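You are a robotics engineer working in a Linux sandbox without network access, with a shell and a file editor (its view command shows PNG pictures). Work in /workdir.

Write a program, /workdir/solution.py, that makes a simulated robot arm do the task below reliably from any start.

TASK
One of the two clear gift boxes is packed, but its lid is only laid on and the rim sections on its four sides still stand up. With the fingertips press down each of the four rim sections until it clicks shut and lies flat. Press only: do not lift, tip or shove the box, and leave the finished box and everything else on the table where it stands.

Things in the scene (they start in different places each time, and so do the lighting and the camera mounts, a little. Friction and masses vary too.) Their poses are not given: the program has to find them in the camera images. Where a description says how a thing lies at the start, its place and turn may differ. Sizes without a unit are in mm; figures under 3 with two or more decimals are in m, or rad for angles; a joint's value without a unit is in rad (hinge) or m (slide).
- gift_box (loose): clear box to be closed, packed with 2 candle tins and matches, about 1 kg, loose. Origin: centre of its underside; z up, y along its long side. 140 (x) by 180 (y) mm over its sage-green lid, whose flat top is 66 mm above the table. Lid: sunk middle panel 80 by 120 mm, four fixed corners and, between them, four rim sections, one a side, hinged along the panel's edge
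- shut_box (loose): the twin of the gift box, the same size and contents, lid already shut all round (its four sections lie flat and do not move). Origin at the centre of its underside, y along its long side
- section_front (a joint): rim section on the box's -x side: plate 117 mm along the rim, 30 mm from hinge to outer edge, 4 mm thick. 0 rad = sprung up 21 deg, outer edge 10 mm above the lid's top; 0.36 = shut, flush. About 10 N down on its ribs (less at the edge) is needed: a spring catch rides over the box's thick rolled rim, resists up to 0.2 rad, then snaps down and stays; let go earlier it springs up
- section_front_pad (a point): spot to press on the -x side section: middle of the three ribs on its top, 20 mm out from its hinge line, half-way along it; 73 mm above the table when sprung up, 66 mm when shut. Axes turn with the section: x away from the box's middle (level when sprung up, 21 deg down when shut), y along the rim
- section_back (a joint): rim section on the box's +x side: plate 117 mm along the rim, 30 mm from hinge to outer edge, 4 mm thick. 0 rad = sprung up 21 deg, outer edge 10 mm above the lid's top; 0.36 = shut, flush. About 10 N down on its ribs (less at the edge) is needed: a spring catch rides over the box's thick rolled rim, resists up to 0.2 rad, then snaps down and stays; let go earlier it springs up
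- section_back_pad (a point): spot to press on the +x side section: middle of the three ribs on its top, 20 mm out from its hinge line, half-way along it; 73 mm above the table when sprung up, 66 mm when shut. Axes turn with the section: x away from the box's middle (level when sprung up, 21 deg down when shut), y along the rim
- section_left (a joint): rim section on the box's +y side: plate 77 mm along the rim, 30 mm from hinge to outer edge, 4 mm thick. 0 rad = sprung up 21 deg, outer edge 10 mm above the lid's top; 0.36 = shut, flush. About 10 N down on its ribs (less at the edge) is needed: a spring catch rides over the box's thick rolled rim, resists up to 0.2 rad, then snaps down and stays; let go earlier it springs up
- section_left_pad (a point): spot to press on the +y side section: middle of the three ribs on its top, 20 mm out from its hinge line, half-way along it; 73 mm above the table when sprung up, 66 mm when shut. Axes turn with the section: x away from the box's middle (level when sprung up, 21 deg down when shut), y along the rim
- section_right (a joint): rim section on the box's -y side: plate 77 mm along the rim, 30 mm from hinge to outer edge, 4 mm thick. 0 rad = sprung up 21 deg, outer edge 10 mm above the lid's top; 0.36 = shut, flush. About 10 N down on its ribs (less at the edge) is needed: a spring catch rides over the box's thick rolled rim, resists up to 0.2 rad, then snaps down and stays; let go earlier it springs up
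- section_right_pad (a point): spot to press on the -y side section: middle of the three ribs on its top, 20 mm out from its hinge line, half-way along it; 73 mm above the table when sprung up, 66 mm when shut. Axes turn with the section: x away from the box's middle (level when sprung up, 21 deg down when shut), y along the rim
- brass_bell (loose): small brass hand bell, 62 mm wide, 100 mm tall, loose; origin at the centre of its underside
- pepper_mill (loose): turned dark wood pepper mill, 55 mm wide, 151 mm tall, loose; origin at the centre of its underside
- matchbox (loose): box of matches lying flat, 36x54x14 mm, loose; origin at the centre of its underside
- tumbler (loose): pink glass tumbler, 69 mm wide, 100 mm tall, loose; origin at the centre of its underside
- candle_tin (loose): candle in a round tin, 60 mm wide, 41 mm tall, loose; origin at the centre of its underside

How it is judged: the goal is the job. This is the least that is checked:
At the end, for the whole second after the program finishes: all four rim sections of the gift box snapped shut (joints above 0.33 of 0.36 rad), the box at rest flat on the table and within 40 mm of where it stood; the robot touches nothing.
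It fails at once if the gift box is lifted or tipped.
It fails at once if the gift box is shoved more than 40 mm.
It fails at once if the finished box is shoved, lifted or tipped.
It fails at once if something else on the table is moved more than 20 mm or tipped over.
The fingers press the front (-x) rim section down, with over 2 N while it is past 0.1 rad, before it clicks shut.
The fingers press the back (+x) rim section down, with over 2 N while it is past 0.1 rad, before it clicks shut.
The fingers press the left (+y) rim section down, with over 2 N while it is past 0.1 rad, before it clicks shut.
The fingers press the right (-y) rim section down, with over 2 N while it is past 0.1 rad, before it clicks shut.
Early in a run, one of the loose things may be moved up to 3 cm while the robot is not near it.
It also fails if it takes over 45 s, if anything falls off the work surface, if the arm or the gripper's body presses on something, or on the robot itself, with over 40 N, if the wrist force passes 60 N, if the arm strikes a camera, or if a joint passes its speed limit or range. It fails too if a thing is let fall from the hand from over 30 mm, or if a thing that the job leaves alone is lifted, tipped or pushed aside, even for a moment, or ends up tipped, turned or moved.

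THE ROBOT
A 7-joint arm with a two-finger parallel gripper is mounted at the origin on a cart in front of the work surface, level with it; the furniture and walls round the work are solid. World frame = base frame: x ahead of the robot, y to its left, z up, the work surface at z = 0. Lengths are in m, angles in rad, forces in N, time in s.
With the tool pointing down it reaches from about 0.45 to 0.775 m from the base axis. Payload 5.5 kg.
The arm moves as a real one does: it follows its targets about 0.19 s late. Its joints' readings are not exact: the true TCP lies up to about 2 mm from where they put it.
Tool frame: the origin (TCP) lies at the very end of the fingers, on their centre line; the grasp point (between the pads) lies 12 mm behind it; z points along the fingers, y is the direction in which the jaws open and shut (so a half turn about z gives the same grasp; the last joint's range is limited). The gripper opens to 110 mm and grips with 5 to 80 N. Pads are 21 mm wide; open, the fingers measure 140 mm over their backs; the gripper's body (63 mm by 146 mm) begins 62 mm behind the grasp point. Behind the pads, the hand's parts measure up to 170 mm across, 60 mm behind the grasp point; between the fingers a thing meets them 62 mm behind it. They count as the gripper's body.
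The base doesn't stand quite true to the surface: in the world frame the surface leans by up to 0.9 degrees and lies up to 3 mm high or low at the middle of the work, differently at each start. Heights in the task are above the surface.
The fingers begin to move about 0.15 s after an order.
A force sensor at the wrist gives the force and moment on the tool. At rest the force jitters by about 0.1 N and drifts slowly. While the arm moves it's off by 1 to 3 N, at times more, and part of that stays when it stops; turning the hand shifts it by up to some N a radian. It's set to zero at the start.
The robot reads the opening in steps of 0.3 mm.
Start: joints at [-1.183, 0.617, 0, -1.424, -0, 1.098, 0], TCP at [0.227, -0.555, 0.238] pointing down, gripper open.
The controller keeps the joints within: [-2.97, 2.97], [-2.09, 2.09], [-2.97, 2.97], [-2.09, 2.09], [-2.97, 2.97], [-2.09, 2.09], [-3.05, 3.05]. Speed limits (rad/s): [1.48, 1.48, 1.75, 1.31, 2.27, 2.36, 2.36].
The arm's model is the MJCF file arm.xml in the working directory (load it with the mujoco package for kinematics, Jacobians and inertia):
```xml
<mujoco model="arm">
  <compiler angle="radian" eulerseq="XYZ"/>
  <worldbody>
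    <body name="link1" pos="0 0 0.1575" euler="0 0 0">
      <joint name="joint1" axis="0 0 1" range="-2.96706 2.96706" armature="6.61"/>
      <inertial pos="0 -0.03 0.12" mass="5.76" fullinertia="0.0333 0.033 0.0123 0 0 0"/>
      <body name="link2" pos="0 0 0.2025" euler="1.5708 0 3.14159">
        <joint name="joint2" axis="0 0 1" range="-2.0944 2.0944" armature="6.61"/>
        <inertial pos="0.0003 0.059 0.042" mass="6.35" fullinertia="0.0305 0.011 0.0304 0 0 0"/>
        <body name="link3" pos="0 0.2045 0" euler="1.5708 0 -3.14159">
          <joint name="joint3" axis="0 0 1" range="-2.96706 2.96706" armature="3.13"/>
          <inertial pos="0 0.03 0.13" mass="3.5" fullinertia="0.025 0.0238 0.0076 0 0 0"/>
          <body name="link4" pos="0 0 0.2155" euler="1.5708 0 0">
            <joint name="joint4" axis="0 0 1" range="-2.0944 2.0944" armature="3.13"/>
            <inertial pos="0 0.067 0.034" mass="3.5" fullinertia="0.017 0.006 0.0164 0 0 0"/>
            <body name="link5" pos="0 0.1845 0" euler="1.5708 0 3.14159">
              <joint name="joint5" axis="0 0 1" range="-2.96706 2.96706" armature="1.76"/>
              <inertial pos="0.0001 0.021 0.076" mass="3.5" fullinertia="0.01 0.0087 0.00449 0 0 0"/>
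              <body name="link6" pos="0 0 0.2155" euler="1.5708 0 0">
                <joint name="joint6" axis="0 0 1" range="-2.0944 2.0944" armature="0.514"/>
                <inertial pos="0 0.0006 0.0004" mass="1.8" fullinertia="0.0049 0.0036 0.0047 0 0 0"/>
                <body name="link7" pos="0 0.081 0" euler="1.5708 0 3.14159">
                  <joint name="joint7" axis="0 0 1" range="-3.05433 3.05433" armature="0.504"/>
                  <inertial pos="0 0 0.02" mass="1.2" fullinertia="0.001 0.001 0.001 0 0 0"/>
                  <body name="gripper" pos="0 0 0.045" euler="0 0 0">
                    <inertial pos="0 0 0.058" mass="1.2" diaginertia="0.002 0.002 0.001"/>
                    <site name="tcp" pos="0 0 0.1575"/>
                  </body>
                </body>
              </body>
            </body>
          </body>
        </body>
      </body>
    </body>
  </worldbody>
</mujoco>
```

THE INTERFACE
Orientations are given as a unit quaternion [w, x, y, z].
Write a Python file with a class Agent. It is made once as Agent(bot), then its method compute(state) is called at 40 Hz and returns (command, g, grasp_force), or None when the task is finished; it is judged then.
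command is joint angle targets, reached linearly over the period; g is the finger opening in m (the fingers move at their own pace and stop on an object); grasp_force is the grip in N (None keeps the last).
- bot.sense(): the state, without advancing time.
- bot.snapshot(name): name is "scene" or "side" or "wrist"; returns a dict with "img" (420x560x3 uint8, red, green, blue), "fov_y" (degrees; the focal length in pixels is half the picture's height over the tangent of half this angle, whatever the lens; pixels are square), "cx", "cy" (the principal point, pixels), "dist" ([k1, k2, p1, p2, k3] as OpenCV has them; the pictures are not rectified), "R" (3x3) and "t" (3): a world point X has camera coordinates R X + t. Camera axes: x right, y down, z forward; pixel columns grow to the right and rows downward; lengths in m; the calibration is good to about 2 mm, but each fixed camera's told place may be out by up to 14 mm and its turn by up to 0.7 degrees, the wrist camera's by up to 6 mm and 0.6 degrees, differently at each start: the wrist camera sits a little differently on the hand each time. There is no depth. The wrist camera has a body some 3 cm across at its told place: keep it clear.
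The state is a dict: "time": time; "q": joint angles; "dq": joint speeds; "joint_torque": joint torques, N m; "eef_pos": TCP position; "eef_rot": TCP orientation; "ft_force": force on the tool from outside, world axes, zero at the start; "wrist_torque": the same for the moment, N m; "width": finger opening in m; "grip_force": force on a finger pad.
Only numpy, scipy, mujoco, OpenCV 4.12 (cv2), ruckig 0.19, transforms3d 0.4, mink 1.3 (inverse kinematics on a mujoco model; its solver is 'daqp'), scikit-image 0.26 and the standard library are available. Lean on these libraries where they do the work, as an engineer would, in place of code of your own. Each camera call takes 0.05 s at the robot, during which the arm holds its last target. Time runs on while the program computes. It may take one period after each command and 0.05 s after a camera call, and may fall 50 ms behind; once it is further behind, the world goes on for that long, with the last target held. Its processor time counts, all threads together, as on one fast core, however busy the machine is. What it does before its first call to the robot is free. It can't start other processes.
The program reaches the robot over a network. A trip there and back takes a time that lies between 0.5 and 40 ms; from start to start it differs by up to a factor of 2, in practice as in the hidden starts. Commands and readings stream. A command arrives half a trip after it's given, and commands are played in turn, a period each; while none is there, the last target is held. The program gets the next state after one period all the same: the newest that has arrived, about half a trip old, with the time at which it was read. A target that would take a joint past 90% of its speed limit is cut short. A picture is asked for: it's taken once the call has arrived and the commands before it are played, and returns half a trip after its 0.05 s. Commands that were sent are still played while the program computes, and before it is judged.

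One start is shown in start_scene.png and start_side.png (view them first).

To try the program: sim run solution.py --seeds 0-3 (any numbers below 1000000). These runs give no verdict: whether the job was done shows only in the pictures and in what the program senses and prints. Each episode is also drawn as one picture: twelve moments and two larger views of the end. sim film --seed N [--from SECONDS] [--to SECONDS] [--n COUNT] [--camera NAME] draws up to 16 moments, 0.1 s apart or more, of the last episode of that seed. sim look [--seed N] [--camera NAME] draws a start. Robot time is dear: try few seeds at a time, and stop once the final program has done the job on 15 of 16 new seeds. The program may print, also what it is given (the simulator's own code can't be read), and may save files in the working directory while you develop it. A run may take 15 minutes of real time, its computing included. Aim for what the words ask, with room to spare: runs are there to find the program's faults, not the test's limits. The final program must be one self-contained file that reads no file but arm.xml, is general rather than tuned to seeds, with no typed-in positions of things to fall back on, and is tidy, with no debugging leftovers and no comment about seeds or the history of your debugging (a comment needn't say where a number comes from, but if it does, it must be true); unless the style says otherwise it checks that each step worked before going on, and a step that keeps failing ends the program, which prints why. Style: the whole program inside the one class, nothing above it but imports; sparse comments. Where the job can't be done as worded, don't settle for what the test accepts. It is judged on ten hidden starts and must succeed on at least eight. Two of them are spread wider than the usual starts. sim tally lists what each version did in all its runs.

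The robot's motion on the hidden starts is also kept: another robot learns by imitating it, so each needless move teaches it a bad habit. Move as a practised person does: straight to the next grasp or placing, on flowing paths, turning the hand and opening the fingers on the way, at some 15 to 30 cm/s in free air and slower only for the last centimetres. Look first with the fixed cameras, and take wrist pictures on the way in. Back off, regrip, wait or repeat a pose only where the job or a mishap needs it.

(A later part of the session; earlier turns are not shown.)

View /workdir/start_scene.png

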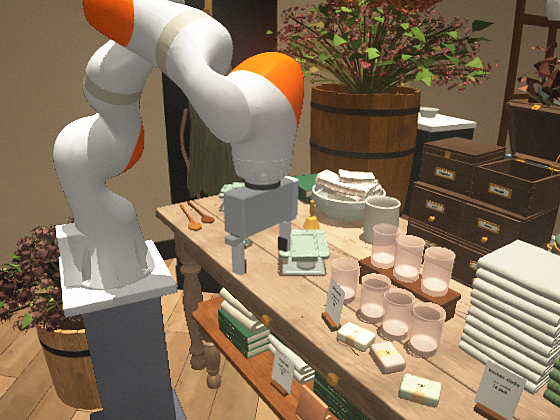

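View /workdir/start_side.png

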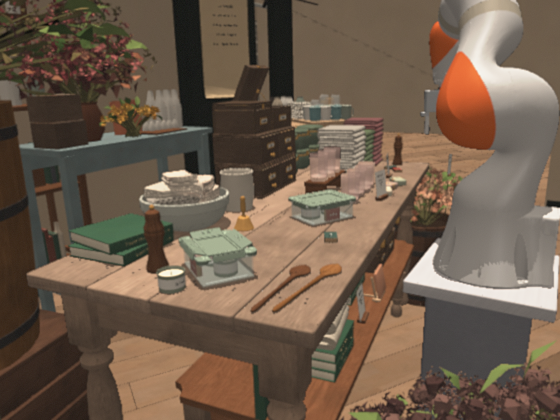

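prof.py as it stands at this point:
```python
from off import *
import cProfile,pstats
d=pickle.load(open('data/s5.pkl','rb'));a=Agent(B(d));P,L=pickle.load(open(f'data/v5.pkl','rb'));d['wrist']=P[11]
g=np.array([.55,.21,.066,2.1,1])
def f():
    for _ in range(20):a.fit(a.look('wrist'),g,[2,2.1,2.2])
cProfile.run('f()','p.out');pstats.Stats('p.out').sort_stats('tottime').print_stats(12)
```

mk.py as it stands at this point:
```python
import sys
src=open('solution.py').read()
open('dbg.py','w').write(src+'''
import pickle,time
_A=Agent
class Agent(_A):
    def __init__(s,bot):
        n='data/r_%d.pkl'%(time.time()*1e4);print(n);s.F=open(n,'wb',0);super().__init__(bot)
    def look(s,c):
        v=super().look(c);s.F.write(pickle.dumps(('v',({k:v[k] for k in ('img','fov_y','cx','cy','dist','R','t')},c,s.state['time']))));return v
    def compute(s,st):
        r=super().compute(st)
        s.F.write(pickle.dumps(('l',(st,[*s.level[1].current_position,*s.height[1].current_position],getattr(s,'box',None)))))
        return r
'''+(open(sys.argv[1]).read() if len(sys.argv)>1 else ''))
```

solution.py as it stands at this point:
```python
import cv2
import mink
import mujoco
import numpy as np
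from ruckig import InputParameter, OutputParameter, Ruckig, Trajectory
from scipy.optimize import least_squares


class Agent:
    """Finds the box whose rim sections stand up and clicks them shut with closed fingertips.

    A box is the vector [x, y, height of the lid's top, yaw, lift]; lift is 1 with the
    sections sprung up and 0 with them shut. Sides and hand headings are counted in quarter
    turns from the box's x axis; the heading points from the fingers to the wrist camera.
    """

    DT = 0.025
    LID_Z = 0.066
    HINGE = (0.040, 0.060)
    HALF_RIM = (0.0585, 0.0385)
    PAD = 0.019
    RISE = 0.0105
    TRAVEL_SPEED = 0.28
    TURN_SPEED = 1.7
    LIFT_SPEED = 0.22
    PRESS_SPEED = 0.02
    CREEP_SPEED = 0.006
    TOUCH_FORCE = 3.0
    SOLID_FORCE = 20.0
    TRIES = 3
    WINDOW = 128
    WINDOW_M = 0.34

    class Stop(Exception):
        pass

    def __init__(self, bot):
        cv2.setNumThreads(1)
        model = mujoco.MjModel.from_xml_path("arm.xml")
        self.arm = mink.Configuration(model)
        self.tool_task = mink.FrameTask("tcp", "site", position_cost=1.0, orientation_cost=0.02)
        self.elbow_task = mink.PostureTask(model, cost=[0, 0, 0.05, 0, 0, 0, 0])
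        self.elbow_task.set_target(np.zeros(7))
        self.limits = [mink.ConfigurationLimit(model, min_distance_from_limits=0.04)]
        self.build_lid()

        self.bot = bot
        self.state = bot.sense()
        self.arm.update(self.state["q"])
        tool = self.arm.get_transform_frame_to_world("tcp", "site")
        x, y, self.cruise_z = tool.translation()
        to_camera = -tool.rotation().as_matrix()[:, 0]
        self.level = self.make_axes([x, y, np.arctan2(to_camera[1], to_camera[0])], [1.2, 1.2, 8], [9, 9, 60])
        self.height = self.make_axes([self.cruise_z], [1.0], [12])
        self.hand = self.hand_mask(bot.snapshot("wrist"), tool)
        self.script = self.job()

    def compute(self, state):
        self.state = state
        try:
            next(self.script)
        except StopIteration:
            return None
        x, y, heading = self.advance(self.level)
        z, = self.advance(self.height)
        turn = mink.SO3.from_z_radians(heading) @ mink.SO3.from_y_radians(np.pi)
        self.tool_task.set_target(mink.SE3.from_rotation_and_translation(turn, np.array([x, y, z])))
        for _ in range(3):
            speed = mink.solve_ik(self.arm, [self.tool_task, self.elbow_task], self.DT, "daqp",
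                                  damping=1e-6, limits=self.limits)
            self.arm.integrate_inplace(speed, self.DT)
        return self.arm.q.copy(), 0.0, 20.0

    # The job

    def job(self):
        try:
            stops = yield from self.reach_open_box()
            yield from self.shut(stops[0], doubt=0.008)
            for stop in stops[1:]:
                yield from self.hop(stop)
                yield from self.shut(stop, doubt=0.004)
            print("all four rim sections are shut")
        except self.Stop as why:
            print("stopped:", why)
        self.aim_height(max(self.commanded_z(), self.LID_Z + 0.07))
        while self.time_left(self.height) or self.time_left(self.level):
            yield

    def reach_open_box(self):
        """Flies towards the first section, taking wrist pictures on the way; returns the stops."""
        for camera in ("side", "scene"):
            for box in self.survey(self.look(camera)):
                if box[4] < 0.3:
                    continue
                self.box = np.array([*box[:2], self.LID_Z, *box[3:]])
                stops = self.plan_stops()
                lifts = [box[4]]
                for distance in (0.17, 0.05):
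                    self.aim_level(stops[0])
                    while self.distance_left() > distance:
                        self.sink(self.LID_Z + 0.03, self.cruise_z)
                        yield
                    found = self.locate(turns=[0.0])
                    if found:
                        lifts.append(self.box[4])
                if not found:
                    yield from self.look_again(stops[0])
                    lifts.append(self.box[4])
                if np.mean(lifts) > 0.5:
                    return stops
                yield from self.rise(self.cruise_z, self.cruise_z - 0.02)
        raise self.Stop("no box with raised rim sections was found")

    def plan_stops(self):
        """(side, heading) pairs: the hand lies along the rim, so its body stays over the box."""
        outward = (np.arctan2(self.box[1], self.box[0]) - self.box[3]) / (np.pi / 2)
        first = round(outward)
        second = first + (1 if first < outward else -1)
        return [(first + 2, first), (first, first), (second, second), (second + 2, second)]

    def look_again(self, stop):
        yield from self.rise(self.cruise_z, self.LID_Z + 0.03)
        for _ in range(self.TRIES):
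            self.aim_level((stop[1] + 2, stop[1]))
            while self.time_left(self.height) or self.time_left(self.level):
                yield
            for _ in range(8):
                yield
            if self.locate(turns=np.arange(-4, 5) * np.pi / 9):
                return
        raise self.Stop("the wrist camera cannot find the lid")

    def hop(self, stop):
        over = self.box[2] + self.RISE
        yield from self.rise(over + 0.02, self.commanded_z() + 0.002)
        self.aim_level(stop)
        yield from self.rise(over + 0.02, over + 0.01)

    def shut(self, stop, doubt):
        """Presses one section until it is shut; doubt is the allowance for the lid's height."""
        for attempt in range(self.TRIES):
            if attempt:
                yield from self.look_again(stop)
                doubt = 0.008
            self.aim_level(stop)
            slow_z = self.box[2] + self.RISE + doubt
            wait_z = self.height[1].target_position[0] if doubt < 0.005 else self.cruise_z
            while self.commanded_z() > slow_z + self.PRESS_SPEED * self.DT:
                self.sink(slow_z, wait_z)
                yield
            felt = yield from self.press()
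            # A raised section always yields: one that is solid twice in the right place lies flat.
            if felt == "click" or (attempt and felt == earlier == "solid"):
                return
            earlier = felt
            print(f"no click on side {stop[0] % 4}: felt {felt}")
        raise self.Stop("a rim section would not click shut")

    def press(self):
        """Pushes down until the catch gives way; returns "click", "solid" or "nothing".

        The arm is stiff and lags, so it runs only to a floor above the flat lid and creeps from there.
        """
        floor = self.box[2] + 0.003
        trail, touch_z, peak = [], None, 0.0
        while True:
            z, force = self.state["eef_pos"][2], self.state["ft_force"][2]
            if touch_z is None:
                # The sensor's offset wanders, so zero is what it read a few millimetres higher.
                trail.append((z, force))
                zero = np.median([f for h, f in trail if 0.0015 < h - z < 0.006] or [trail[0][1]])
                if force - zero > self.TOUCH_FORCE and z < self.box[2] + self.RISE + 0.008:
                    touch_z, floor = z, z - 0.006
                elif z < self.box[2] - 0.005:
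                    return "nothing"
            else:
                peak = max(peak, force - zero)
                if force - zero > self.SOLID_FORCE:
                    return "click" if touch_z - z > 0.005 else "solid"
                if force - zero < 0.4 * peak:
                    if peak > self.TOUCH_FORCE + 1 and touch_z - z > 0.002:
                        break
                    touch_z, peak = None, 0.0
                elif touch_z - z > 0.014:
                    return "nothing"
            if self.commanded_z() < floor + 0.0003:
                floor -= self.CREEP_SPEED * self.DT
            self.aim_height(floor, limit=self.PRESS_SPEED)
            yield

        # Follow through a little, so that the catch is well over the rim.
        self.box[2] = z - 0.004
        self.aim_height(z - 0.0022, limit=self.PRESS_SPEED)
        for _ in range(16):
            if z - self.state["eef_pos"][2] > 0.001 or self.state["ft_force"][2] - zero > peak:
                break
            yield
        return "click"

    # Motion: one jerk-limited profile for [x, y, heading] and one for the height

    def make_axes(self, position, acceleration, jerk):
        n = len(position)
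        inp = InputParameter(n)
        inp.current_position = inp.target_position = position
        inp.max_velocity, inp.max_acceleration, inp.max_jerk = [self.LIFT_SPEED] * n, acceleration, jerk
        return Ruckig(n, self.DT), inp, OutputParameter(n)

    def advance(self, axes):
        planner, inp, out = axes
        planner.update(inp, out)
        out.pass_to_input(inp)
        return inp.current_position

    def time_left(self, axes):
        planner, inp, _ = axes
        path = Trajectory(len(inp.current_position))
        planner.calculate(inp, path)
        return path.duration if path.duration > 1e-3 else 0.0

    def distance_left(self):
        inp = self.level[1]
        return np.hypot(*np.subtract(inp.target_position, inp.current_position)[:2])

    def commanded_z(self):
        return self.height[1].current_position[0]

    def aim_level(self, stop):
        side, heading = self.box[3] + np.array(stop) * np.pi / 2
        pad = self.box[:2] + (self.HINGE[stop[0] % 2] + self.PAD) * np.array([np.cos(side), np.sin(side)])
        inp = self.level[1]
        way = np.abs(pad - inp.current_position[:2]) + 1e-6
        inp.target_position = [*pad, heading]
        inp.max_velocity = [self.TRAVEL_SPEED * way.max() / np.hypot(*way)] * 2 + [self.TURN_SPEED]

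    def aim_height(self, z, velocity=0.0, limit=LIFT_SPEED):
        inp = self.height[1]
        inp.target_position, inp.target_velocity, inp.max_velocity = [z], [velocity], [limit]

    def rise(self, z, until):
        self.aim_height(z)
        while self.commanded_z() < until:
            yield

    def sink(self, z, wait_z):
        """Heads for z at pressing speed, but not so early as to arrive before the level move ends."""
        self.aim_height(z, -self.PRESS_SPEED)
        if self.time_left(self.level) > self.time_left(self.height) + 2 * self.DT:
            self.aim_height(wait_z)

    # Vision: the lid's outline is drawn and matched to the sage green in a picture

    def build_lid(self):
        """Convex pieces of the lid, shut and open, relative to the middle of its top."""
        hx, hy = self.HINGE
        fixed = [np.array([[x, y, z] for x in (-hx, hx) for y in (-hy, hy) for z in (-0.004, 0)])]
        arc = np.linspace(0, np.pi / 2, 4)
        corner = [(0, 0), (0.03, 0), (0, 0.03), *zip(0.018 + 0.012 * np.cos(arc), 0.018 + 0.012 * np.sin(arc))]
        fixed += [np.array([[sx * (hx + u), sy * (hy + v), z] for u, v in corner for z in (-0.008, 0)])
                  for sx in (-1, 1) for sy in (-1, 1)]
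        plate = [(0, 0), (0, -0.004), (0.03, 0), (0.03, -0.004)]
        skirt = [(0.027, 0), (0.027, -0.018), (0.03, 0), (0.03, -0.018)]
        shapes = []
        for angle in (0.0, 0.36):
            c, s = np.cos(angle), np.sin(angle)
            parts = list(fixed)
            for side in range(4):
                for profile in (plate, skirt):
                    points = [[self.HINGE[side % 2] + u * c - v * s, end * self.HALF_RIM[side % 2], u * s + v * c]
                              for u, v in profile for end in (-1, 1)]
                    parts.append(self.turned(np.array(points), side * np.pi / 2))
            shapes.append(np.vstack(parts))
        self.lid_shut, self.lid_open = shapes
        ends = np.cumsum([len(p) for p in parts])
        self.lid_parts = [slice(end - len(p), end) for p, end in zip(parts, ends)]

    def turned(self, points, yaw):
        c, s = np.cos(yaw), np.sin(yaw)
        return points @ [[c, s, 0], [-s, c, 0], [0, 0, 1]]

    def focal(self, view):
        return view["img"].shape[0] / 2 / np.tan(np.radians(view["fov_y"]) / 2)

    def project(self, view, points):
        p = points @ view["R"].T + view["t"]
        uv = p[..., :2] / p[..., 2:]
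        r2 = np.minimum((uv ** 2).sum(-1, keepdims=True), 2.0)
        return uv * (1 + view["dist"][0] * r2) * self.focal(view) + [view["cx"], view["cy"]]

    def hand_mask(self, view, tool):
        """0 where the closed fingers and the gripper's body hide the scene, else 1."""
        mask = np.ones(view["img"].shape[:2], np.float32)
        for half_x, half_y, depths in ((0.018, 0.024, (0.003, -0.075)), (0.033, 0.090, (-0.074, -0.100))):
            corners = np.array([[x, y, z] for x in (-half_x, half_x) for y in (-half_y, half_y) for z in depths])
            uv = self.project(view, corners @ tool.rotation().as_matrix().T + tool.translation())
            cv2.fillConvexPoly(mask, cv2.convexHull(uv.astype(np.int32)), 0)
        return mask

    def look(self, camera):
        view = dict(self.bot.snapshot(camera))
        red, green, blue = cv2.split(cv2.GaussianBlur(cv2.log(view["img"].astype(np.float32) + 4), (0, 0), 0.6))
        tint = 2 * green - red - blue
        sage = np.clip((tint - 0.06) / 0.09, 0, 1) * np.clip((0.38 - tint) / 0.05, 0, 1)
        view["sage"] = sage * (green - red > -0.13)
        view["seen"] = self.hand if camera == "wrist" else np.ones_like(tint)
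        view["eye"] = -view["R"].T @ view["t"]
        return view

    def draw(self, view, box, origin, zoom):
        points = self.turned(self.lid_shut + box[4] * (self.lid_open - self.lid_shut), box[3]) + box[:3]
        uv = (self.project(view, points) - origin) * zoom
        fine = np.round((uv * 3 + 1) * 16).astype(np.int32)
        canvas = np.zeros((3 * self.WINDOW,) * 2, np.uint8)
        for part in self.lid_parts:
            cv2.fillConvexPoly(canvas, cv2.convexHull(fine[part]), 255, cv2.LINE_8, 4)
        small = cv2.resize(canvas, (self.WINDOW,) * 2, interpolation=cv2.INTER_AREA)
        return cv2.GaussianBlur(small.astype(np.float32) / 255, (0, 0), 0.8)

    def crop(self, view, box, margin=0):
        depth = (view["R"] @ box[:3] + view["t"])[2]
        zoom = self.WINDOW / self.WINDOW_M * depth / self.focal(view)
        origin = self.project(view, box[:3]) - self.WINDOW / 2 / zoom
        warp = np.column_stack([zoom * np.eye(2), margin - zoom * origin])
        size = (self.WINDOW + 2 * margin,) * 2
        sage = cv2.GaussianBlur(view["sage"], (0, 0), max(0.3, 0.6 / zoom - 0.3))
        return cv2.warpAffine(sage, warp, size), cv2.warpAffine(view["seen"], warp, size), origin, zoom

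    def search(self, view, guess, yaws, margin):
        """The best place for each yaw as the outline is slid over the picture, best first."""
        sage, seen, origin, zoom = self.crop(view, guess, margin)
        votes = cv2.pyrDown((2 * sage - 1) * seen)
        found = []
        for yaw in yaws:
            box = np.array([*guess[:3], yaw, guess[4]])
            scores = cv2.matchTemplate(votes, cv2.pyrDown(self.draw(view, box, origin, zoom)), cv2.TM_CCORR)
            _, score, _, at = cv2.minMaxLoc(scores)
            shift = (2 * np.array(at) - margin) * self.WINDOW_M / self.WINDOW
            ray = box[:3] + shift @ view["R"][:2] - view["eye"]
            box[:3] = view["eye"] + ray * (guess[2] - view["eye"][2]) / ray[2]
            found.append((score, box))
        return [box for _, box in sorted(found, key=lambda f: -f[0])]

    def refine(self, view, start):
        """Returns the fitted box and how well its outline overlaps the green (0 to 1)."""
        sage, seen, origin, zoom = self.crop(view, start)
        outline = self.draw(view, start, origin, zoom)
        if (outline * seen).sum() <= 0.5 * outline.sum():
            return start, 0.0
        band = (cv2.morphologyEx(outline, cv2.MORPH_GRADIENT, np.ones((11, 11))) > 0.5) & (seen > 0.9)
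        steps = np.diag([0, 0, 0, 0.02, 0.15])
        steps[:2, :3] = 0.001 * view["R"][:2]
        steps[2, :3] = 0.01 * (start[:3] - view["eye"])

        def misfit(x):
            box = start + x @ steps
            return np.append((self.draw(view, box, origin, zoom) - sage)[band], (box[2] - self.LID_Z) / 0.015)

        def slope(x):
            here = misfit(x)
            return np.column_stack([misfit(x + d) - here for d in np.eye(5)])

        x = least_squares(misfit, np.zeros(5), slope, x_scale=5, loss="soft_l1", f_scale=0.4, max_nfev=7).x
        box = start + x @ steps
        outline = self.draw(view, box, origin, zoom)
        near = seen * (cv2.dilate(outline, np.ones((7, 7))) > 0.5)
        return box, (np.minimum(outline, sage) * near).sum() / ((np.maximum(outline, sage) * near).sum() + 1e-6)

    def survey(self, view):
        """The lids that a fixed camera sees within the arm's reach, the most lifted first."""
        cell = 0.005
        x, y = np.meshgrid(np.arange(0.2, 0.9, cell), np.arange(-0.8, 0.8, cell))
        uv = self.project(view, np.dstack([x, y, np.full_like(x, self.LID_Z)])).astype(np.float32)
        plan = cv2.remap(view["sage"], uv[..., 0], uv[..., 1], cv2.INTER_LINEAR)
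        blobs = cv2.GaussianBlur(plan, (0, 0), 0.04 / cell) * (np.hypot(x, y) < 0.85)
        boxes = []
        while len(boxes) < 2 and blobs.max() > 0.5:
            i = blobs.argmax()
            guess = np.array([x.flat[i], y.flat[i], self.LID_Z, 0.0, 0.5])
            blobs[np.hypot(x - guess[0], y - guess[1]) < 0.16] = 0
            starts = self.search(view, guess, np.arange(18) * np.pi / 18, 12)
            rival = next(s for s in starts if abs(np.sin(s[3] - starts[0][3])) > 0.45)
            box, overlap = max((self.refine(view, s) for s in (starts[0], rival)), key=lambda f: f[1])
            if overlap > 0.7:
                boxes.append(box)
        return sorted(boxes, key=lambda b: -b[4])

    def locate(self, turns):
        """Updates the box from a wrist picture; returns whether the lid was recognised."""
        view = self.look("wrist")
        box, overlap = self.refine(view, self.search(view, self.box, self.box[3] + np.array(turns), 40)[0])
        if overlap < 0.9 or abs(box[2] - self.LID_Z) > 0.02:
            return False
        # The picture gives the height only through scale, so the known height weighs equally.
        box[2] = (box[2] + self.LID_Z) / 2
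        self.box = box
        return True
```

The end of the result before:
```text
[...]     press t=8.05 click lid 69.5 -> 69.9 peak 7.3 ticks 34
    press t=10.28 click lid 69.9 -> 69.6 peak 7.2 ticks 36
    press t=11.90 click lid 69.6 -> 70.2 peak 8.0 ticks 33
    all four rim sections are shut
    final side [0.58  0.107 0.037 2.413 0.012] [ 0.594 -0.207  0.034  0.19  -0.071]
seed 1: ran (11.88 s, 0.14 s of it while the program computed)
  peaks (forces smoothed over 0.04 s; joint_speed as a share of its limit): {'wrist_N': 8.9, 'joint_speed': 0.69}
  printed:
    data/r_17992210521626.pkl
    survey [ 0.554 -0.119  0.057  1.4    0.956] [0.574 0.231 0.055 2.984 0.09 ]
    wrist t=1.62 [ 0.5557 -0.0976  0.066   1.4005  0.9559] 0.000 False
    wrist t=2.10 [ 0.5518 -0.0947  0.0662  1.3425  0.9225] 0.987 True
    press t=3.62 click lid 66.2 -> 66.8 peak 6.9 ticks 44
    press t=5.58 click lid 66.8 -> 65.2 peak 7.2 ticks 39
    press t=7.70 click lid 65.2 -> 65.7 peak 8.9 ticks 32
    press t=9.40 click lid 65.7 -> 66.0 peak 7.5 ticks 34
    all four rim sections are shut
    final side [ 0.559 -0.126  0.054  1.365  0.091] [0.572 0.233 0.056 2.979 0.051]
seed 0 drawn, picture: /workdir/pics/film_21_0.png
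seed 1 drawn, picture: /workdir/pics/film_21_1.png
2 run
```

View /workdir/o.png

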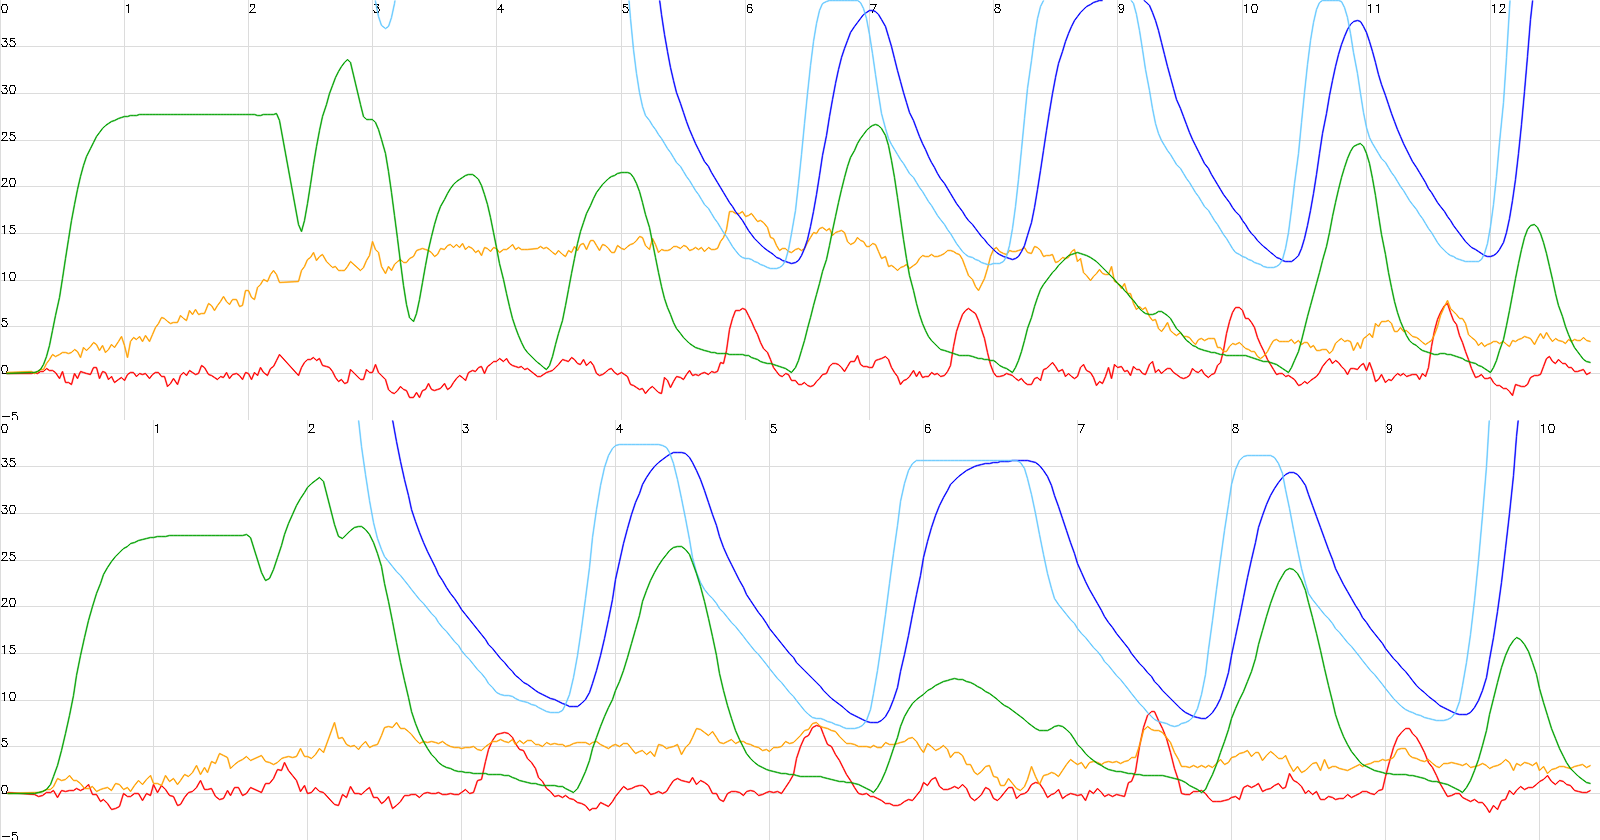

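```bash
cd /workdir; python - <<'E'
s=open('solution.py').read()
a=s.index("    def reach_open_box"); b=s.index("    def press(self)")
s=s[:a]+'''    def reach_open_box(self):
        """Flies to the first section, checking the box with the wrist camera; returns the stops."""
        for box in self.survey(self.look("side")):
            self.box = np.array([*box[:2], self.LID_Z, *box[3:]])
            stops = self.plan_stops()
            self.aim_level(stops[0])
            while self.distance_left() > 0.13:
                yield
            if not self.locate():
                yield from self.look_again(stops[0])
            if (box[4] + self.box[4]) / 2 < 0.5:
                continue
            self.aim_level(stops[0])
            while self.commanded_z() > self.LID_Z + 0.08:
                self.sink(self.box[2] + self.RISE + self.FIRST_DOUBT, self.cruise_z)
                yield
            if not self.locate():
                yield from self.look_again(stops[0])
            return stops
        raise self.Stop("no box with raised rim sections was found")

    def plan_stops(self):
        """(side, heading) pairs: the hand lies along the rim, so its body stays over the box.

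        The first heading is across the way in, which puts the box in the wide side of the picture.
        """
        way = self.box[:2] - self.state["eef_pos"][:2]
        across = np.arctan2(abs(way[1]), way[0]) - np.pi / 2
        first = round((across - self.box[3]) / (np.pi / 2))
        outward = (np.arctan2(self.box[1], self.box[0]) - self.box[3]) / (np.pi / 2)
        second = first + (1 if first < outward else -1)
        return [(first + 2, first), (first, first), (second, second), (second + 2, second)]

    def look_again(self, stop):
        """Takes a picture from rest, from where the whole lid is in view."""
        yield from self.rise(self.cruise_z, self.LID_Z + 0.03)
        self.aim_level((stop[1] + 2, stop[1]))
        while self.time_left(self.height) or self.time_left(self.level):
            yield
        for _ in range(self.TRIES):
            for _ in range(8):
                yield
            if self.locate(turns=np.arange(-4, 5) * np.pi / 9):
                return
        raise self.Stop("the wrist camera cannot find the lid")

    def hop(self, stop):
        yield from self.rise(self.box[2] + self.HOP, self.commanded_z() + 0.002)
        self.aim_level(stop)
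        yield from self.rise(self.box[2] + self.HOP, self.box[2] + 2 * self.RISE)

    def shut(self, stop, doubt):
        """Presses one section until it is shut; doubt is the allowance for the lid's height."""
        earlier = None
        for _ in range(self.TRIES):
            if earlier:
                yield from self.look_again(stop)
                doubt = self.FIRST_DOUBT
            self.aim_level(stop)
            slow_z = self.box[2] + self.RISE + doubt
            while self.commanded_z() > slow_z + self.PRESS_SPEED * self.DT:
                self.sink(slow_z, self.box[2] + self.HOP)
                yield
            felt = yield from self.press()
            if felt == "click":
                return
            print(f"no click on side {stop[0] % 4}: felt {felt}")
            # A raised section always yields: one that is solid again after a fresh look lies flat.
            if felt == earlier == "solid":
                return
            earlier = felt
        raise self.Stop("a rim section would not click shut")

'''+s[b:]
s=s.replace("doubt=0.008)","self.FIRST_DOUBT)").replace("doubt=0.004)","self.LATER_DOUBT)")
s=s.replace("    TRAVEL_SPEED =","    HOP = 0.03\n    FIRST_DOUBT = 0.008\n    LATER_DOUBT = 0.004\n    TRAVEL_SPEED =")
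s=s.replace("TURN_SPEED = 1.7","TURN_SPEED = 1.85").replace("def locate(self, turns):","def locate(self, turns=(0.0,)):").replace("limits=0.04","limits=0.02")
s=s.replace("<= 0.5 * outline.sum()","<= 0.4 * outline.sum()")
open('solution.py','w').write(s)
E
sed -i 's/def locate(s,turns)/def locate(s,turns=(0.,))/' x2.txt
cat > mock.py <<'E'
# home-made stand-in for the simulator: lagged arm, flat-colour lid renders, 1-D catch model
import pickle,sys,io,contextlib,numpy as np,cv2,mujoco
from solution import Agent
D=pickle.load(open('data/s5.pkl','rb'));M=mujoco.MjModel.from_xml_path('arm.xml');MD=mujoco.MjData(M)
def fk(q):
    MD.qpos[:]=q;mujoco.mj_kinematics(M,MD);return MD.site_xpos[0].copy(),MD.site_xmat[0].reshape(3,3).copy()
G=Agent.__new__(Agent);G.build_lid()
class Bot:
    def __init__(s,seed,wide=1.4):
        r=s.r=np.random.default_rng(seed);s.q=D['state']['q'].copy();s.mid=s.q.copy();s.t=0;s.cmd=[s.q.copy()]*3
        p,R=fk(s.q);w=D['wrist'];s.Rc=w['R']@R;s.pc=R.T@(-w['R'].T@w['t']-p);s.err=r.uniform(-1,1,3)*.005;s.serr=r.uniform(-1,1,3)*.015
        z=.066+r.uniform(-.006,.006);k=r.integers(2)
        s.boxes=[np.array([.55+r.uniform(-.08,.08)*wide,y+r.uniform(-.07,.07)*wide,z,r.uniform(0,np.pi),float(i==k)]) for i,y in enumerate((-.2,.2))];s.g=s.boxes[k]
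        s.mv=r.uniform(-1,1,2)*.021*(r.random()<.5);s.tm=r.uniform(0,2.5)
        s.ang=np.zeros(4);s.f=0;s.off=0;s.pk=r.uniform(5.5,10);s.fmax=0;s.shares=[];s.vmax=0;s.tilt=0;s.lat=r.integers(1,3);s.hist=[];s.qmax=0
        s.step(s.q)
    def step(s,c):
        s.cmd=s.cmd[1:]+[c];q0=s.q.copy();s.mid+=(s.cmd[1]-s.mid)*.6;s.q=s.q+(s.mid-s.q)*.17;s.t+=.025
        s.vmax=max(s.vmax,(abs(s.cmd[2]-s.cmd[1])/.025/[1.48,1.48,1.75,1.31,2.27,2.36,2.36]).max());s.qmax=max(s.qmax,abs(c[6]))
        p,R=fk(s.q);b=s.g
        if s.t>s.tm and s.mv is not None:
            if np.linalg.norm(p-b[:3])>.2:b[:2]+=s.mv
            s.mv=None
        l=G.turned(p-b[:3],-b[3]);f=0
        if abs(l[0])<.08 and abs(l[1])<.1:
            f+=max(0,-l[2])*25000
            for k in range(4):
                u,v,_=G.turned(l,-k*np.pi/2);u=min(u-G.HINGE[k%2]+.0105,.029)
                if u>0.003 and abs(v)<G.HALF_RIM[k%2]+.013 and s.ang[k]<.3:
                    a=.36-l[2]/u
                    if a>0:s.tilt=max(s.tilt,np.arccos(-R[2,2]));f+=np.interp(a,[0,.035,.07,.11,.17,.25],[.14,.15,.75,1,.85,0])*s.pk*.029/u
                    if a>.25:s.ang[k]=.36
        v=np.linalg.norm(s.q-q0)/.025;s.off+=-.2*s.off+s.r.normal()*(.25+min(v,.5)*1.2)
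        s.fmax=max(s.fmax,f);s.hist.append(dict(time=s.t,q=s.q.copy(),eef_pos=p,ft_force=np.array([0,0,f+s.off])))
    def sense(s):return s.hist[max(-len(s.hist),-s.lat)]
    def snapshot(s,n):
        for _ in range(2):s.step(s.cmd[-1])
        v=dict(D[n]);p,R=fk(s.q)
        if n=='wrist':v['R']=s.Rc@R.T;v['t']=-v['R']@(p+R@s.pc)
        tr=dict(v);tr['t']=v['t']+(s.err if n=='wrist' else s.serr)
        im=np.zeros((840,1120,3),'u1');im[:]=(170,138,112)
        for b in s.boxes:
            X=G.turned(G.lid_shut+b[4]*(G.lid_open-G.lid_shut),b[3])+b[:3];uv=np.round((G.project(tr,X)*2+.5)*16).astype('i4')
            for q in G.lid_parts:cv2.fillConvexPoly(im,cv2.convexHull(uv[q]),(150,165,143),8,4)
        im=cv2.resize(im,(560,420),interpolation=cv2.INTER_AREA)
        if n=='wrist':
            im[335:]=90;im[255:,200:270]=100
            X=G.turned(np.array([[x,y,0] for x in np.linspace(-.07,.07,9) for y in np.linspace(-.09,.09,9)]),s.g[3])+s.g[:3];uv=G.project(tr,X)
            s.shares.append(np.mean((uv[:,0]>0)&(uv[:,0]<560)&(uv[:,1]>0)&(uv[:,1]<300)))
        v['img']=im
        for _ in range(s.lat):s.step(s.cmd[-1])
        return v
def run(seed,A=Agent,B=Bot):
    b=B(seed);o=io.StringIO()
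    with contextlib.redirect_stdout(o):
        a=A(b)
        while b.t<45:
            r=a.compute(b.sense())
            if r is None:break
            b.step(r[0])
    ok=(b.ang>.3).all() and b.fmax<40
    return ok,f"{seed} ok={ok} t={b.t:.1f} box={b.g[:2].round(2)} fmax={b.fmax:.0f} v={b.vmax:.2f} q7={b.qmax:.1f} tilt={np.degrees(b.tilt):.1f} shares={np.round(b.shares[1:],2)} "+o.getvalue().replace('all four rim sections are shut\n','').replace('\n',';'),len(b.shares),b
def w(s):
    r=run(s);return r[:3]+(r[3].shares[1:3],r[3].vmax,r[3].fmax)
if __name__=='__main__':
    from multiprocessing import Pool
    R=Pool(4).map(w,range(int(sys.argv[1])))
    for i,r in enumerate(R):
        if not r[0] or r[2]!=3 or i<6 or ';' in r[1]:print(r[1])
    print(sum(r[0] for r in R),len(R),np.percentile([r[3] for r in R if len(r[3])==2],[0,5,50],axis=0),max(r[4] for r in R),max(r[5] for r in R))
E
time OMP_NUM_THREADS=1 python mock.py 200
```

```text
/workdir/mock.py:31: RuntimeWarning: invalid value encountered in arccos
  if a>0:s.tilt=max(s.tilt,np.arccos(-R[2,2]));f+=np.interp(a,[0,.035,.07,.11,.17,.25],[.14,.15,.75,1,.85,0])*s.pk*.029/u
/workdir/mock.py:31: RuntimeWarning: invalid value encountered in arccos
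  if a>0:s.tilt=max(s.tilt,np.arccos(-R[2,2]));f+=np.interp(a,[0,.035,.07,.11,.17,.25],[.14,.15,.75,1,.85,0])*s.pk*.029/u
/workdir/mock.py:31: RuntimeWarning: invalid value encountered in arccos
  if a>0:s.tilt=max(s.tilt,np.arccos(-R[2,2]));f+=np.interp(a,[0,.035,.07,.11,.17,.25],[.14,.15,.75,1,.85,0])*s.pk*.029/u
/workdir/mock.py:31: RuntimeWarning: invalid value encountered in arccos
  if a>0:s.tilt=max(s.tilt,np.arccos(-R[2,2]));f+=np.interp(a,[0,.035,.07,.11,.17,.25],[.14,.15,.75,1,.85,0])*s.pk*.029/u
multiprocessing.pool.RemoteTraceback: 
"""
Traceback (most recent call last):
  File "/workdir/mock.py", line 64, in w
    r=run(s);return r[:3]+(r[3].shares[1:3],r[3].vmax,r[3].fmax)
  File "/workdir/mock.py", line 58, in run
    r=a.compute(b.sense())
  File "/workdir/solution.py", line 64, in compute
    next(self.script)
    ~~~~^^^^^^^^^^^^^
  File "/workdir/solution.py", line 85, in job
    yield from self.shut(stop, self.LATER_DOUBT)
  File "/workdir/solution.py", line 154, in shut
    self.sink(slow_z, self.box[2] + self.HOP)
    ~~~~~~~~~^^^^^^^^^^^^^^^^^^^^^^^^^^^^^^^^
  File "/workdir/solution.py", line 255, in sink
    if self.time_left(self.level) > self.time_left(self.height) + 2 * self.DT:
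       ~~~~~~~~~~~~~~^^^^^^^^^^^^
  File "/workdir/solution.py", line 225, in time_left
    planner.calculate(inp, path)
    ~~~~~~~~~~~~~~~~~^^^^^^^^^^^
ruckig.RuckigError: 
[ruckig] error in step 2 in dof: 1 for t sync: 0.104069 input: 
inp.current_position = [0.502470865439178, -0.2341613827441077, -0.531192364912752]
inp.current_velocity = [0.04873643923080087, -0.04873643923080083, 1.734723475976807e-18]
inp.current_acceleration = [-0.9366194030418202, 0.93661940304182, 0]
inp.target_position = [0.5041615133880201, -0.2358520306929499, -0.5311923649127519]
inp.target_velocity = [0, 0, 0]
inp.target_acceleration = [0, 0, 0]
inp.max_velocity = [0.2435053541951314, 0.2435053541951314, 1.85]
inp.max_acceleration = [1.2, 1.2, 8]
inp.max_jerk = [9, 9, 60]
inp.max_position = [inf, inf, inf]
inp.min_position = [-inf, -inf, -inf]

"""

The above exception was the direct cause of the following exception:

Traceback (most recent call last):
  File "/workdir/mock.py", line 67, in <module>
    R=Pool(4).map(w,range(int(sys.argv[1])))
ruckig.RuckigError: 
[ruckig] error in step 2 in dof: 1 for t sync: 0.104069 input: 
inp.current_position = [0.502470865439178, -0.2341613827441077, -0.531192364912752]
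inp.current_velocity = [0.04873643923080087, -0.04873643923080083, 1.734723475976807e-18]
inp.current_acceleration = [-0.9366194030418202, 0.93661940304182, 0]
inp.target_position = [0.5041615133880201, -0.2358520306929499, -0.5311923649127519]
inp.target_velocity = [0, 0, 0]
inp.target_acceleration = [0, 0, 0]
inp.max_velocity = [0.2435053541951314, 0.2435053541951314, 1.85]
inp.max_acceleration = [1.2, 1.2, 8]
inp.max_jerk = [9, 9, 60]
inp.max_position = [inf, inf, inf]
inp.min_position = [-inf, -inf, -inf]


real	0m54.902s
user	3m13.434s
sys	0m0.971s
```

```bash
cd /workdir; python - <<'E'
s=open('solution.py').read()
s=s.replace("InputParameter, OutputParameter, Ruckig, Trajectory","InputParameter, Ruckig, Synchronization, Trajectory")
s=s.replace('''        pass

    def __init__(self, bot):''','''        pass

    class Profile:
        """Jerk-limited motion of a few axes, planned anew whenever its goal changes."""

        def __init__(self, position, acceleration, jerk):
            self.planner = Ruckig(len(position))
            self.path = Trajectory(len(position))
            self.plan = InputParameter(len(position))
            self.plan.current_position = position
            self.plan.max_acceleration, self.plan.max_jerk = acceleration, jerk
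            self.plan.synchronization = Synchronization.Phase
            self.goal = None
            self.aim(position, [1.0] * len(position))

        @property
        def position(self):
            return self.plan.current_position

        @property
        def time_left(self):
            return max(self.path.duration - self.clock, 0.0)

        def aim(self, target, limits, end_speed=0.0):
            if self.goal != (target, end_speed):
                self.goal, self.clock = (target, end_speed), 0.0
                self.plan.target_position, self.plan.max_velocity = target, limits
                self.plan.target_velocity = [end_speed] * len(target)
                self.planner.calculate(self.plan, self.path)

        def advance(self, dt):
            self.clock += dt
            plan = self.plan
            plan.current_position, plan.current_velocity, plan.current_acceleration = self.path.at_time(self.clock)
            return self.position

    def __init__(self, bot):''')
s=s.replace("self.make_axes(","self.Profile(").replace("self.advance(self.level)","self.level.advance(self.DT)").replace("self.advance(self.height)","self.height.advance(self.DT)")
a=s.index("    def make_axes");b=s.index("    def rise(")
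s=s[:a]+'''    def distance_left(self):
        return np.hypot(*np.subtract(self.level.goal[0], self.level.position)[:2])

    def commanded_z(self):
        return self.height.position[0]

    def aim_level(self, stop):
        side, heading = self.box[3] + np.array(stop) * np.pi / 2
        pad = self.box[:2] + (self.HINGE[stop[0] % 2] + self.PAD) * np.array([np.cos(side), np.sin(side)])
        way = np.abs(pad - self.level.position[:2]) + 1e-6
        self.level.aim([*pad, heading], [self.TRAVEL_SPEED * way.max() / np.hypot(*way)] * 2 + [self.TURN_SPEED])

    def aim_height(self, z, limit=LIFT_SPEED, end_speed=0.0):
        self.height.aim([z], [limit], end_speed)

'''+s[b:]
s=s.replace("self.aim_height(z, -self.PRESS_SPEED)","self.aim_height(z, end_speed=-self.PRESS_SPEED)")
s=s.replace("self.time_left(self.level)","self.level.time_left").replace("self.time_left(self.height)","self.height.time_left")
open('solution.py','w').write(s)
E
sed -i 's/s.level\[1\].current_position/s.level.position/;s/s.height\[1\].current_position/s.height.position/' mk.py
sed -i 's/np.arccos(-R\[2,2\])/np.arccos(min(1,-R[2,2]))/' mock.py
time OMP_NUM_THREADS=1 python mock.py 200
```

```text
0 ok=True t=11.5 box=[0.44 0.27] fmax=8 v=0.71 q7=1.3 tilt=0.0 shares=[0.9 1. ] 
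1 ok=True t=9.6 box=[ 0.55 -0.29] fmax=7 v=0.80 q7=1.4 tilt=0.0 shares=[0.94 1.  ] 
2 ok=True t=11.3 box=[0.47 0.19] fmax=8 v=0.73 q7=1.5 tilt=0.0 shares=[1. 1.] 
3 ok=True t=9.7 box=[ 0.61 -0.26] fmax=10 v=0.96 q7=1.6 tilt=0.0 shares=[0.79 0.8 ] 
4 ok=True t=10.9 box=[0.54 0.19] fmax=7 v=0.71 q7=1.1 tilt=0.0 shares=[1. 1.] 
5 ok=True t=10.3 box=[ 0.47 -0.09] fmax=9 v=0.71 q7=1.0 tilt=1.4 shares=[1. 1.] 
11 ok=False t=12.5 box=[0.55 0.23] fmax=10 v=0.72 q7=1.2 tilt=0.0 shares=[1.   0.89] 
31 ok=False t=21.0 box=[0.66 0.22] fmax=53 v=0.97 q7=1.4 tilt=0.0 shares=[1.   0.89 1.   1.  ] no click on side 2: felt nothing;no click on side 2: felt solid;no click on side 2: felt solid;
67 ok=False t=10.0 box=[ 0.48 -0.11] fmax=7 v=0.71 q7=1.0 tilt=0.0 shares=[1.   0.89] 
70 ok=False t=11.0 box=[0.52 0.14] fmax=6 v=0.72 q7=1.6 tilt=0.0 shares=[0.85 1.  ] 
113 ok=False t=9.7 box=[ 0.45 -0.16] fmax=7 v=0.72 q7=1.4 tilt=2.7 shares=[0.88 0.8 ] 
175 ok=False t=9.7 box=[ 0.49 -0.23] fmax=6 v=0.72 q7=1.3 tilt=0.0 shares=[1. 1.] 
194 200 [[0.64197531 0.77777778]
 [0.74074074 0.79012346]
 [0.97530864 1.        ]] 1.1439438610513686 53.36199880566946

real	1m4.667s
user	3m57.220s
sys	0m0.477s
```

```bash
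cd /workdir; cat > m2.py <<'E'
from mock import *
np.set_printoptions(precision=2,suppress=True,linewidth=200)
class A(Agent):
    def press(s):
        g=super().press();F=[]
        while True:
            F.append(((s.state['eef_pos'][2]-s.bot.g[2])*1e3,s.state['ft_force'][2]))
            try:next(g)
            except StopIteration as e:
                s.bot.tr=getattr(s.bot,'tr',[])+[(e.value,F,s.bot.ang.copy())];return e.value
            yield
class B2(Bot):
    def step(s,c):
        s.Q=getattr(s,'Q',[])+[c];super().step(c)
for seed in (11,31,67,70,113):
    r=run(seed,A);print(r[1],r[3].ang)
    for v,F,a in r[3].tr:
        if min(f[0] for f in F)>3.6 or v!='click':print(' ',v,a,' '.join('%.1f:%.1f'%f for f in F[4:]))
for seed in range(40):
    r=run(seed,Agent,B2)
    if r[3].vmax>.85:
        v=abs(np.diff(r[3].Q,axis=0))/.025/[1.48,1.48,1.75,1.31,2.27,2.36,2.36];print(seed,r[3].g[:2],v.max(0),v.argmax(0)*.025)
E
OMP_NUM_THREADS=1 python m2.py
```

```text
11 ok=False t=12.5 box=[0.55 0.23] fmax=10 v=0.72 q7=1.2 tilt=0.0 shares=[1.   0.89]  [0.   0.36 0.36 0.36]
  click [0.   0.36 0.   0.36] 18.8:2.3 18.0:2.9 17.2:1.5 16.4:-0.1 15.8:0.2 15.3:0.2
31 ok=False t=21.0 box=[0.66 0.22] fmax=53 v=0.97 q7=1.4 tilt=0.0 shares=[1.   0.89 1.   1.  ] no click on side 2: felt nothing;no click on side 2: felt solid;no click on side 2: felt solid; [0.36 0.36 0.36 0.36]
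  nothing [0.36 0.36 0.36 0.36] 18.1:-1.4 17.3:-0.7 16.6:-0.7 15.9:0.2 15.2:1.1 14.6:0.5 14.0:0.9 13.4:1.2 12.9:0.7 12.4:0.7 12.0:0.6 11.6:0.9 11.3:1.1 11.0:0.2 10.7:0.1 10.4:0.5 10.2:1.3 10.0:1.0 9.8:0.8 9.6:0.5 9.4:0.8 9.2:1.1 9.0:2.1 8.8:2.9 8.7:3.9 8.5:4.6 8.4:5.2 8.2:5.4 8.0:5.6 7.9:5.1 7.7:5.4 7.6:5.3 7.4:4.8 7.3:5.6 7.1:5.5 6.9:5.0 6.8:5.1 6.6:5.2 6.5:5.2 6.3:5.5 6.2:5.1 6.0:5.3 5.9:4.9 5.7:5.0 5.6:5.1 5.4:4.7 5.3:5.0 5.1:4.1 5.0:3.4 4.8:3.0 4.7:2.6 4.5:2.7 4.4:2.2 4.2:2.3 4.1:1.9 3.9:1.8 3.8:1.6 3.6:1.3 3.5:1.1 3.3:0.8 3.2:1.0 3.0:1.4 2.9:1.1 2.7:1.0 2.6:1.1 2.4:1.0 2.3:1.4 2.1:1.8 2.0:0.9 1.8:0.6
  solid [0.36 0.36 0.36 0.36] 28.6:-0.9 26.8:0.0 25.3:-0.1 24.0:0.8 22.8:0.9 21.8:1.3 20.8:1.1 19.9:1.1 19.1:0.7 18.3:0.4 17.6:0.2 16.9:0.4 16.2:-0.0 15.6:0.3 15.0:0.2 14.4:0.3 13.8:-0.0 13.3:0.0 12.7:-0.5 12.2:-0.6 11.6:-0.5 11.1:-0.7 10.6:-0.7 10.1:-0.5 9.6:-0.4 9.0:-0.9 8.5:-0.8 8.0:-0.7 7.5:-0.8 7.0:-1.0 6.5:-0.2 6.1:0.1 5.7:0.4 5.4:0.6 5.1:0.2 4.8:0.1 4.5:-0.4 4.3:-0.3 4.1:-0.7 3.8:-0.8 3.6:-0.4 3.4:-0.2 3.2:-0.4 3.1:-0.6 2.9:-0.1 2.7:0.0 2.6:-0.1 2.4:-0.1 2.2:-0.0 2.1:-0.3 1.9:-0.4 1.7:-0.9 1.6:-0.6 1.4:-0.5 1.3:-0.1 1.1:0.2 1.0:0.0 0.8:0.4 0.7:0.2 0.5:0.4 0.4:0.2 0.2:-0.0 0.1:-0.4 -0.1:1.8 -0.2:6.2 -0.4:9.9 -0.5:13.8 -0.7:17.8 -0.9:22.9
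  solid [0.36 0.36 0.36 0.36] 28.8:-0.1 27.1:0.5 25.6:-0.1 24.3:-0.8 23.1:-0.5 22.0:-0.1 21.0:0.4 20.1:0.7 19.3:0.7 18.6:0.7 17.8:0.8 17.1:0.8 16.5:0.8 15.9:-0.0 15.3:-0.1 14.7:-0.2 14.1:0.0 13.5:-0.2 13.0:0.1 12.4:0.3 11.9:-0.1 11.4:-0.1 10.9:0.1 10.3:-0.2 9.8:-0.9 9.3:-0.8 8.8:-0.6 8.3:-0.5 7.8:-0.0 7.3:0.1 6.8:0.5 6.4:0.3 6.1:0.7 5.7:0.5 5.4:0.5 5.1:-0.1 4.9:-0.3 4.6:0.1 4.4:0.1 4.2:0.1 4.0:-0.3 3.8:-0.0 3.6:-0.3 3.4:0.2 3.2:0.3 3.1:0.1 2.9:-0.1 2.7:-0.3 2.6:-0.1 2.4:-0.0 2.2:-0.4 2.1:-0.3 1.9:-0.5 1.8:0.1 1.6:-0.4 1.5:-0.1 1.3:-0.4 1.2:-0.2 1.0:0.1 0.9:0.2 0.7:-0.1 0.6:-0.5 0.4:-0.0 0.3:-0.2 0.1:0.0 -0.0:1.4 -0.2:4.6 -0.3:8.9 -0.5:12.6 -0.7:16.7 -0.9:21.4
67 ok=False t=10.0 box=[ 0.48 -0.11] fmax=7 v=0.71 q7=1.0 tilt=0.0 shares=[1.   0.89]  [0.36 0.36 0.   0.36]
  click [0.   0.36 0.   0.36] 18.6:-0.5 17.8:0.8 17.0:0.6 16.2:-0.5 15.5:-0.6 14.9:-0.9 14.2:-0.3 13.6:0.0 13.0:0.5 12.4:1.2 11.9:1.1 11.3:0.9 10.8:0.5 10.2:1.5 9.7:2.0 9.2:3.2 8.6:4.8 8.1:6.6 7.6:6.8 7.1:7.6 6.6:6.9 6.1:6.1 5.6:5.7 5.1:4.1 4.7:3.1 4.3:2.8 4.0:2.2 3.7:1.4
  click [0.36 0.36 0.   0.36] 18.8:1.4 18.0:1.1 17.3:1.2 16.5:0.4 15.9:-0.2 15.2:-0.3 14.6:-0.0 14.0:-0.3 13.5:0.2 12.9:0.6 12.3:0.6 11.8:0.5 11.3:0.9 10.7:0.7 10.2:0.4 9.7:1.3 9.2:1.8 8.7:4.1 8.1:6.3 7.6:6.7 7.1:7.5 6.6:6.6 6.1:5.8 5.6:5.7 5.1:4.8 4.7:3.1 4.3:2.1 4.0:1.5 3.7:0.8
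70 ok=False t=11.0 box=[0.52 0.14] fmax=6 v=0.72 q7=1.6 tilt=0.0 shares=[0.85 1.  ]  [0.36 0.   0.36 0.36]
  click [0.36 0.   0.36 0.  ] 18.7:-0.8 17.8:-0.0 17.0:0.0 16.3:0.3 15.6:0.6 14.9:0.6 14.3:0.7 13.7:0.8 13.1:0.1 12.5:0.9 11.9:1.4 11.4:0.5 10.8:0.1 10.3:1.4 9.8:1.7 9.2:2.4 8.7:4.4 8.2:5.1 7.7:5.6 7.2:5.8 6.7:5.6 6.2:5.3 5.7:4.1 5.2:3.2 4.8:2.2 4.4:1.4 4.1:0.4 3.8:-0.0
113 ok=False t=9.7 box=[ 0.45 -0.16] fmax=7 v=0.72 q7=1.4 tilt=2.7 shares=[0.88 0.8 ]  [0.   0.36 0.36 0.36]
  click [0.   0.36 0.36 0.36] 18.5:-0.7 17.7:-0.2 16.9:-0.1 16.2:-0.6 15.5:0.3 14.8:0.5 14.2:0.2 13.6:0.2 13.0:0.1 12.5:0.7 11.9:0.9 11.3:0.9 10.8:1.1 10.3:2.2 9.7:1.8 9.2:2.2 8.7:3.9 8.2:5.4 7.7:5.7 7.2:6.8 6.7:5.6 6.1:5.1 5.6:4.3 5.2:3.9 4.8:2.7 4.4:2.0 4.0:1.4 3.7:1.4
3 [ 0.61 -0.26] [0.35 0.45 0.   0.96 0.   0.27 0.75] [1.23 4.23 0.15 4.17 0.15 4.15 5.78]
6 [0.64 0.12] [0.42 0.44 0.   0.86 0.   0.24 0.73] [1.73 3.   0.15 5.23 0.15 5.23 6.85]
7 [ 0.62 -0.21] [0.36 0.43 0.   0.9  0.   0.25 0.74] [1.35 4.93 0.2  4.88 0.2  4.85 6.45]
21 [0.6 0.3] [0.47 0.46 0.   0.95 0.   0.27 0.73] [1.9  3.73 0.15 9.83 0.15 9.83 8.25]
23 [ 0.6  -0.21] [0.36 0.39 0.   0.89 0.   0.25 0.74] [1.38 4.73 0.15 4.67 0.15 4.67 6.33]
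31 [0.66 0.22] [0.45 0.49 0.   0.97 0.   0.27 0.73] [1.83 3.6  0.15 9.68 0.15 9.7  8.15]
```

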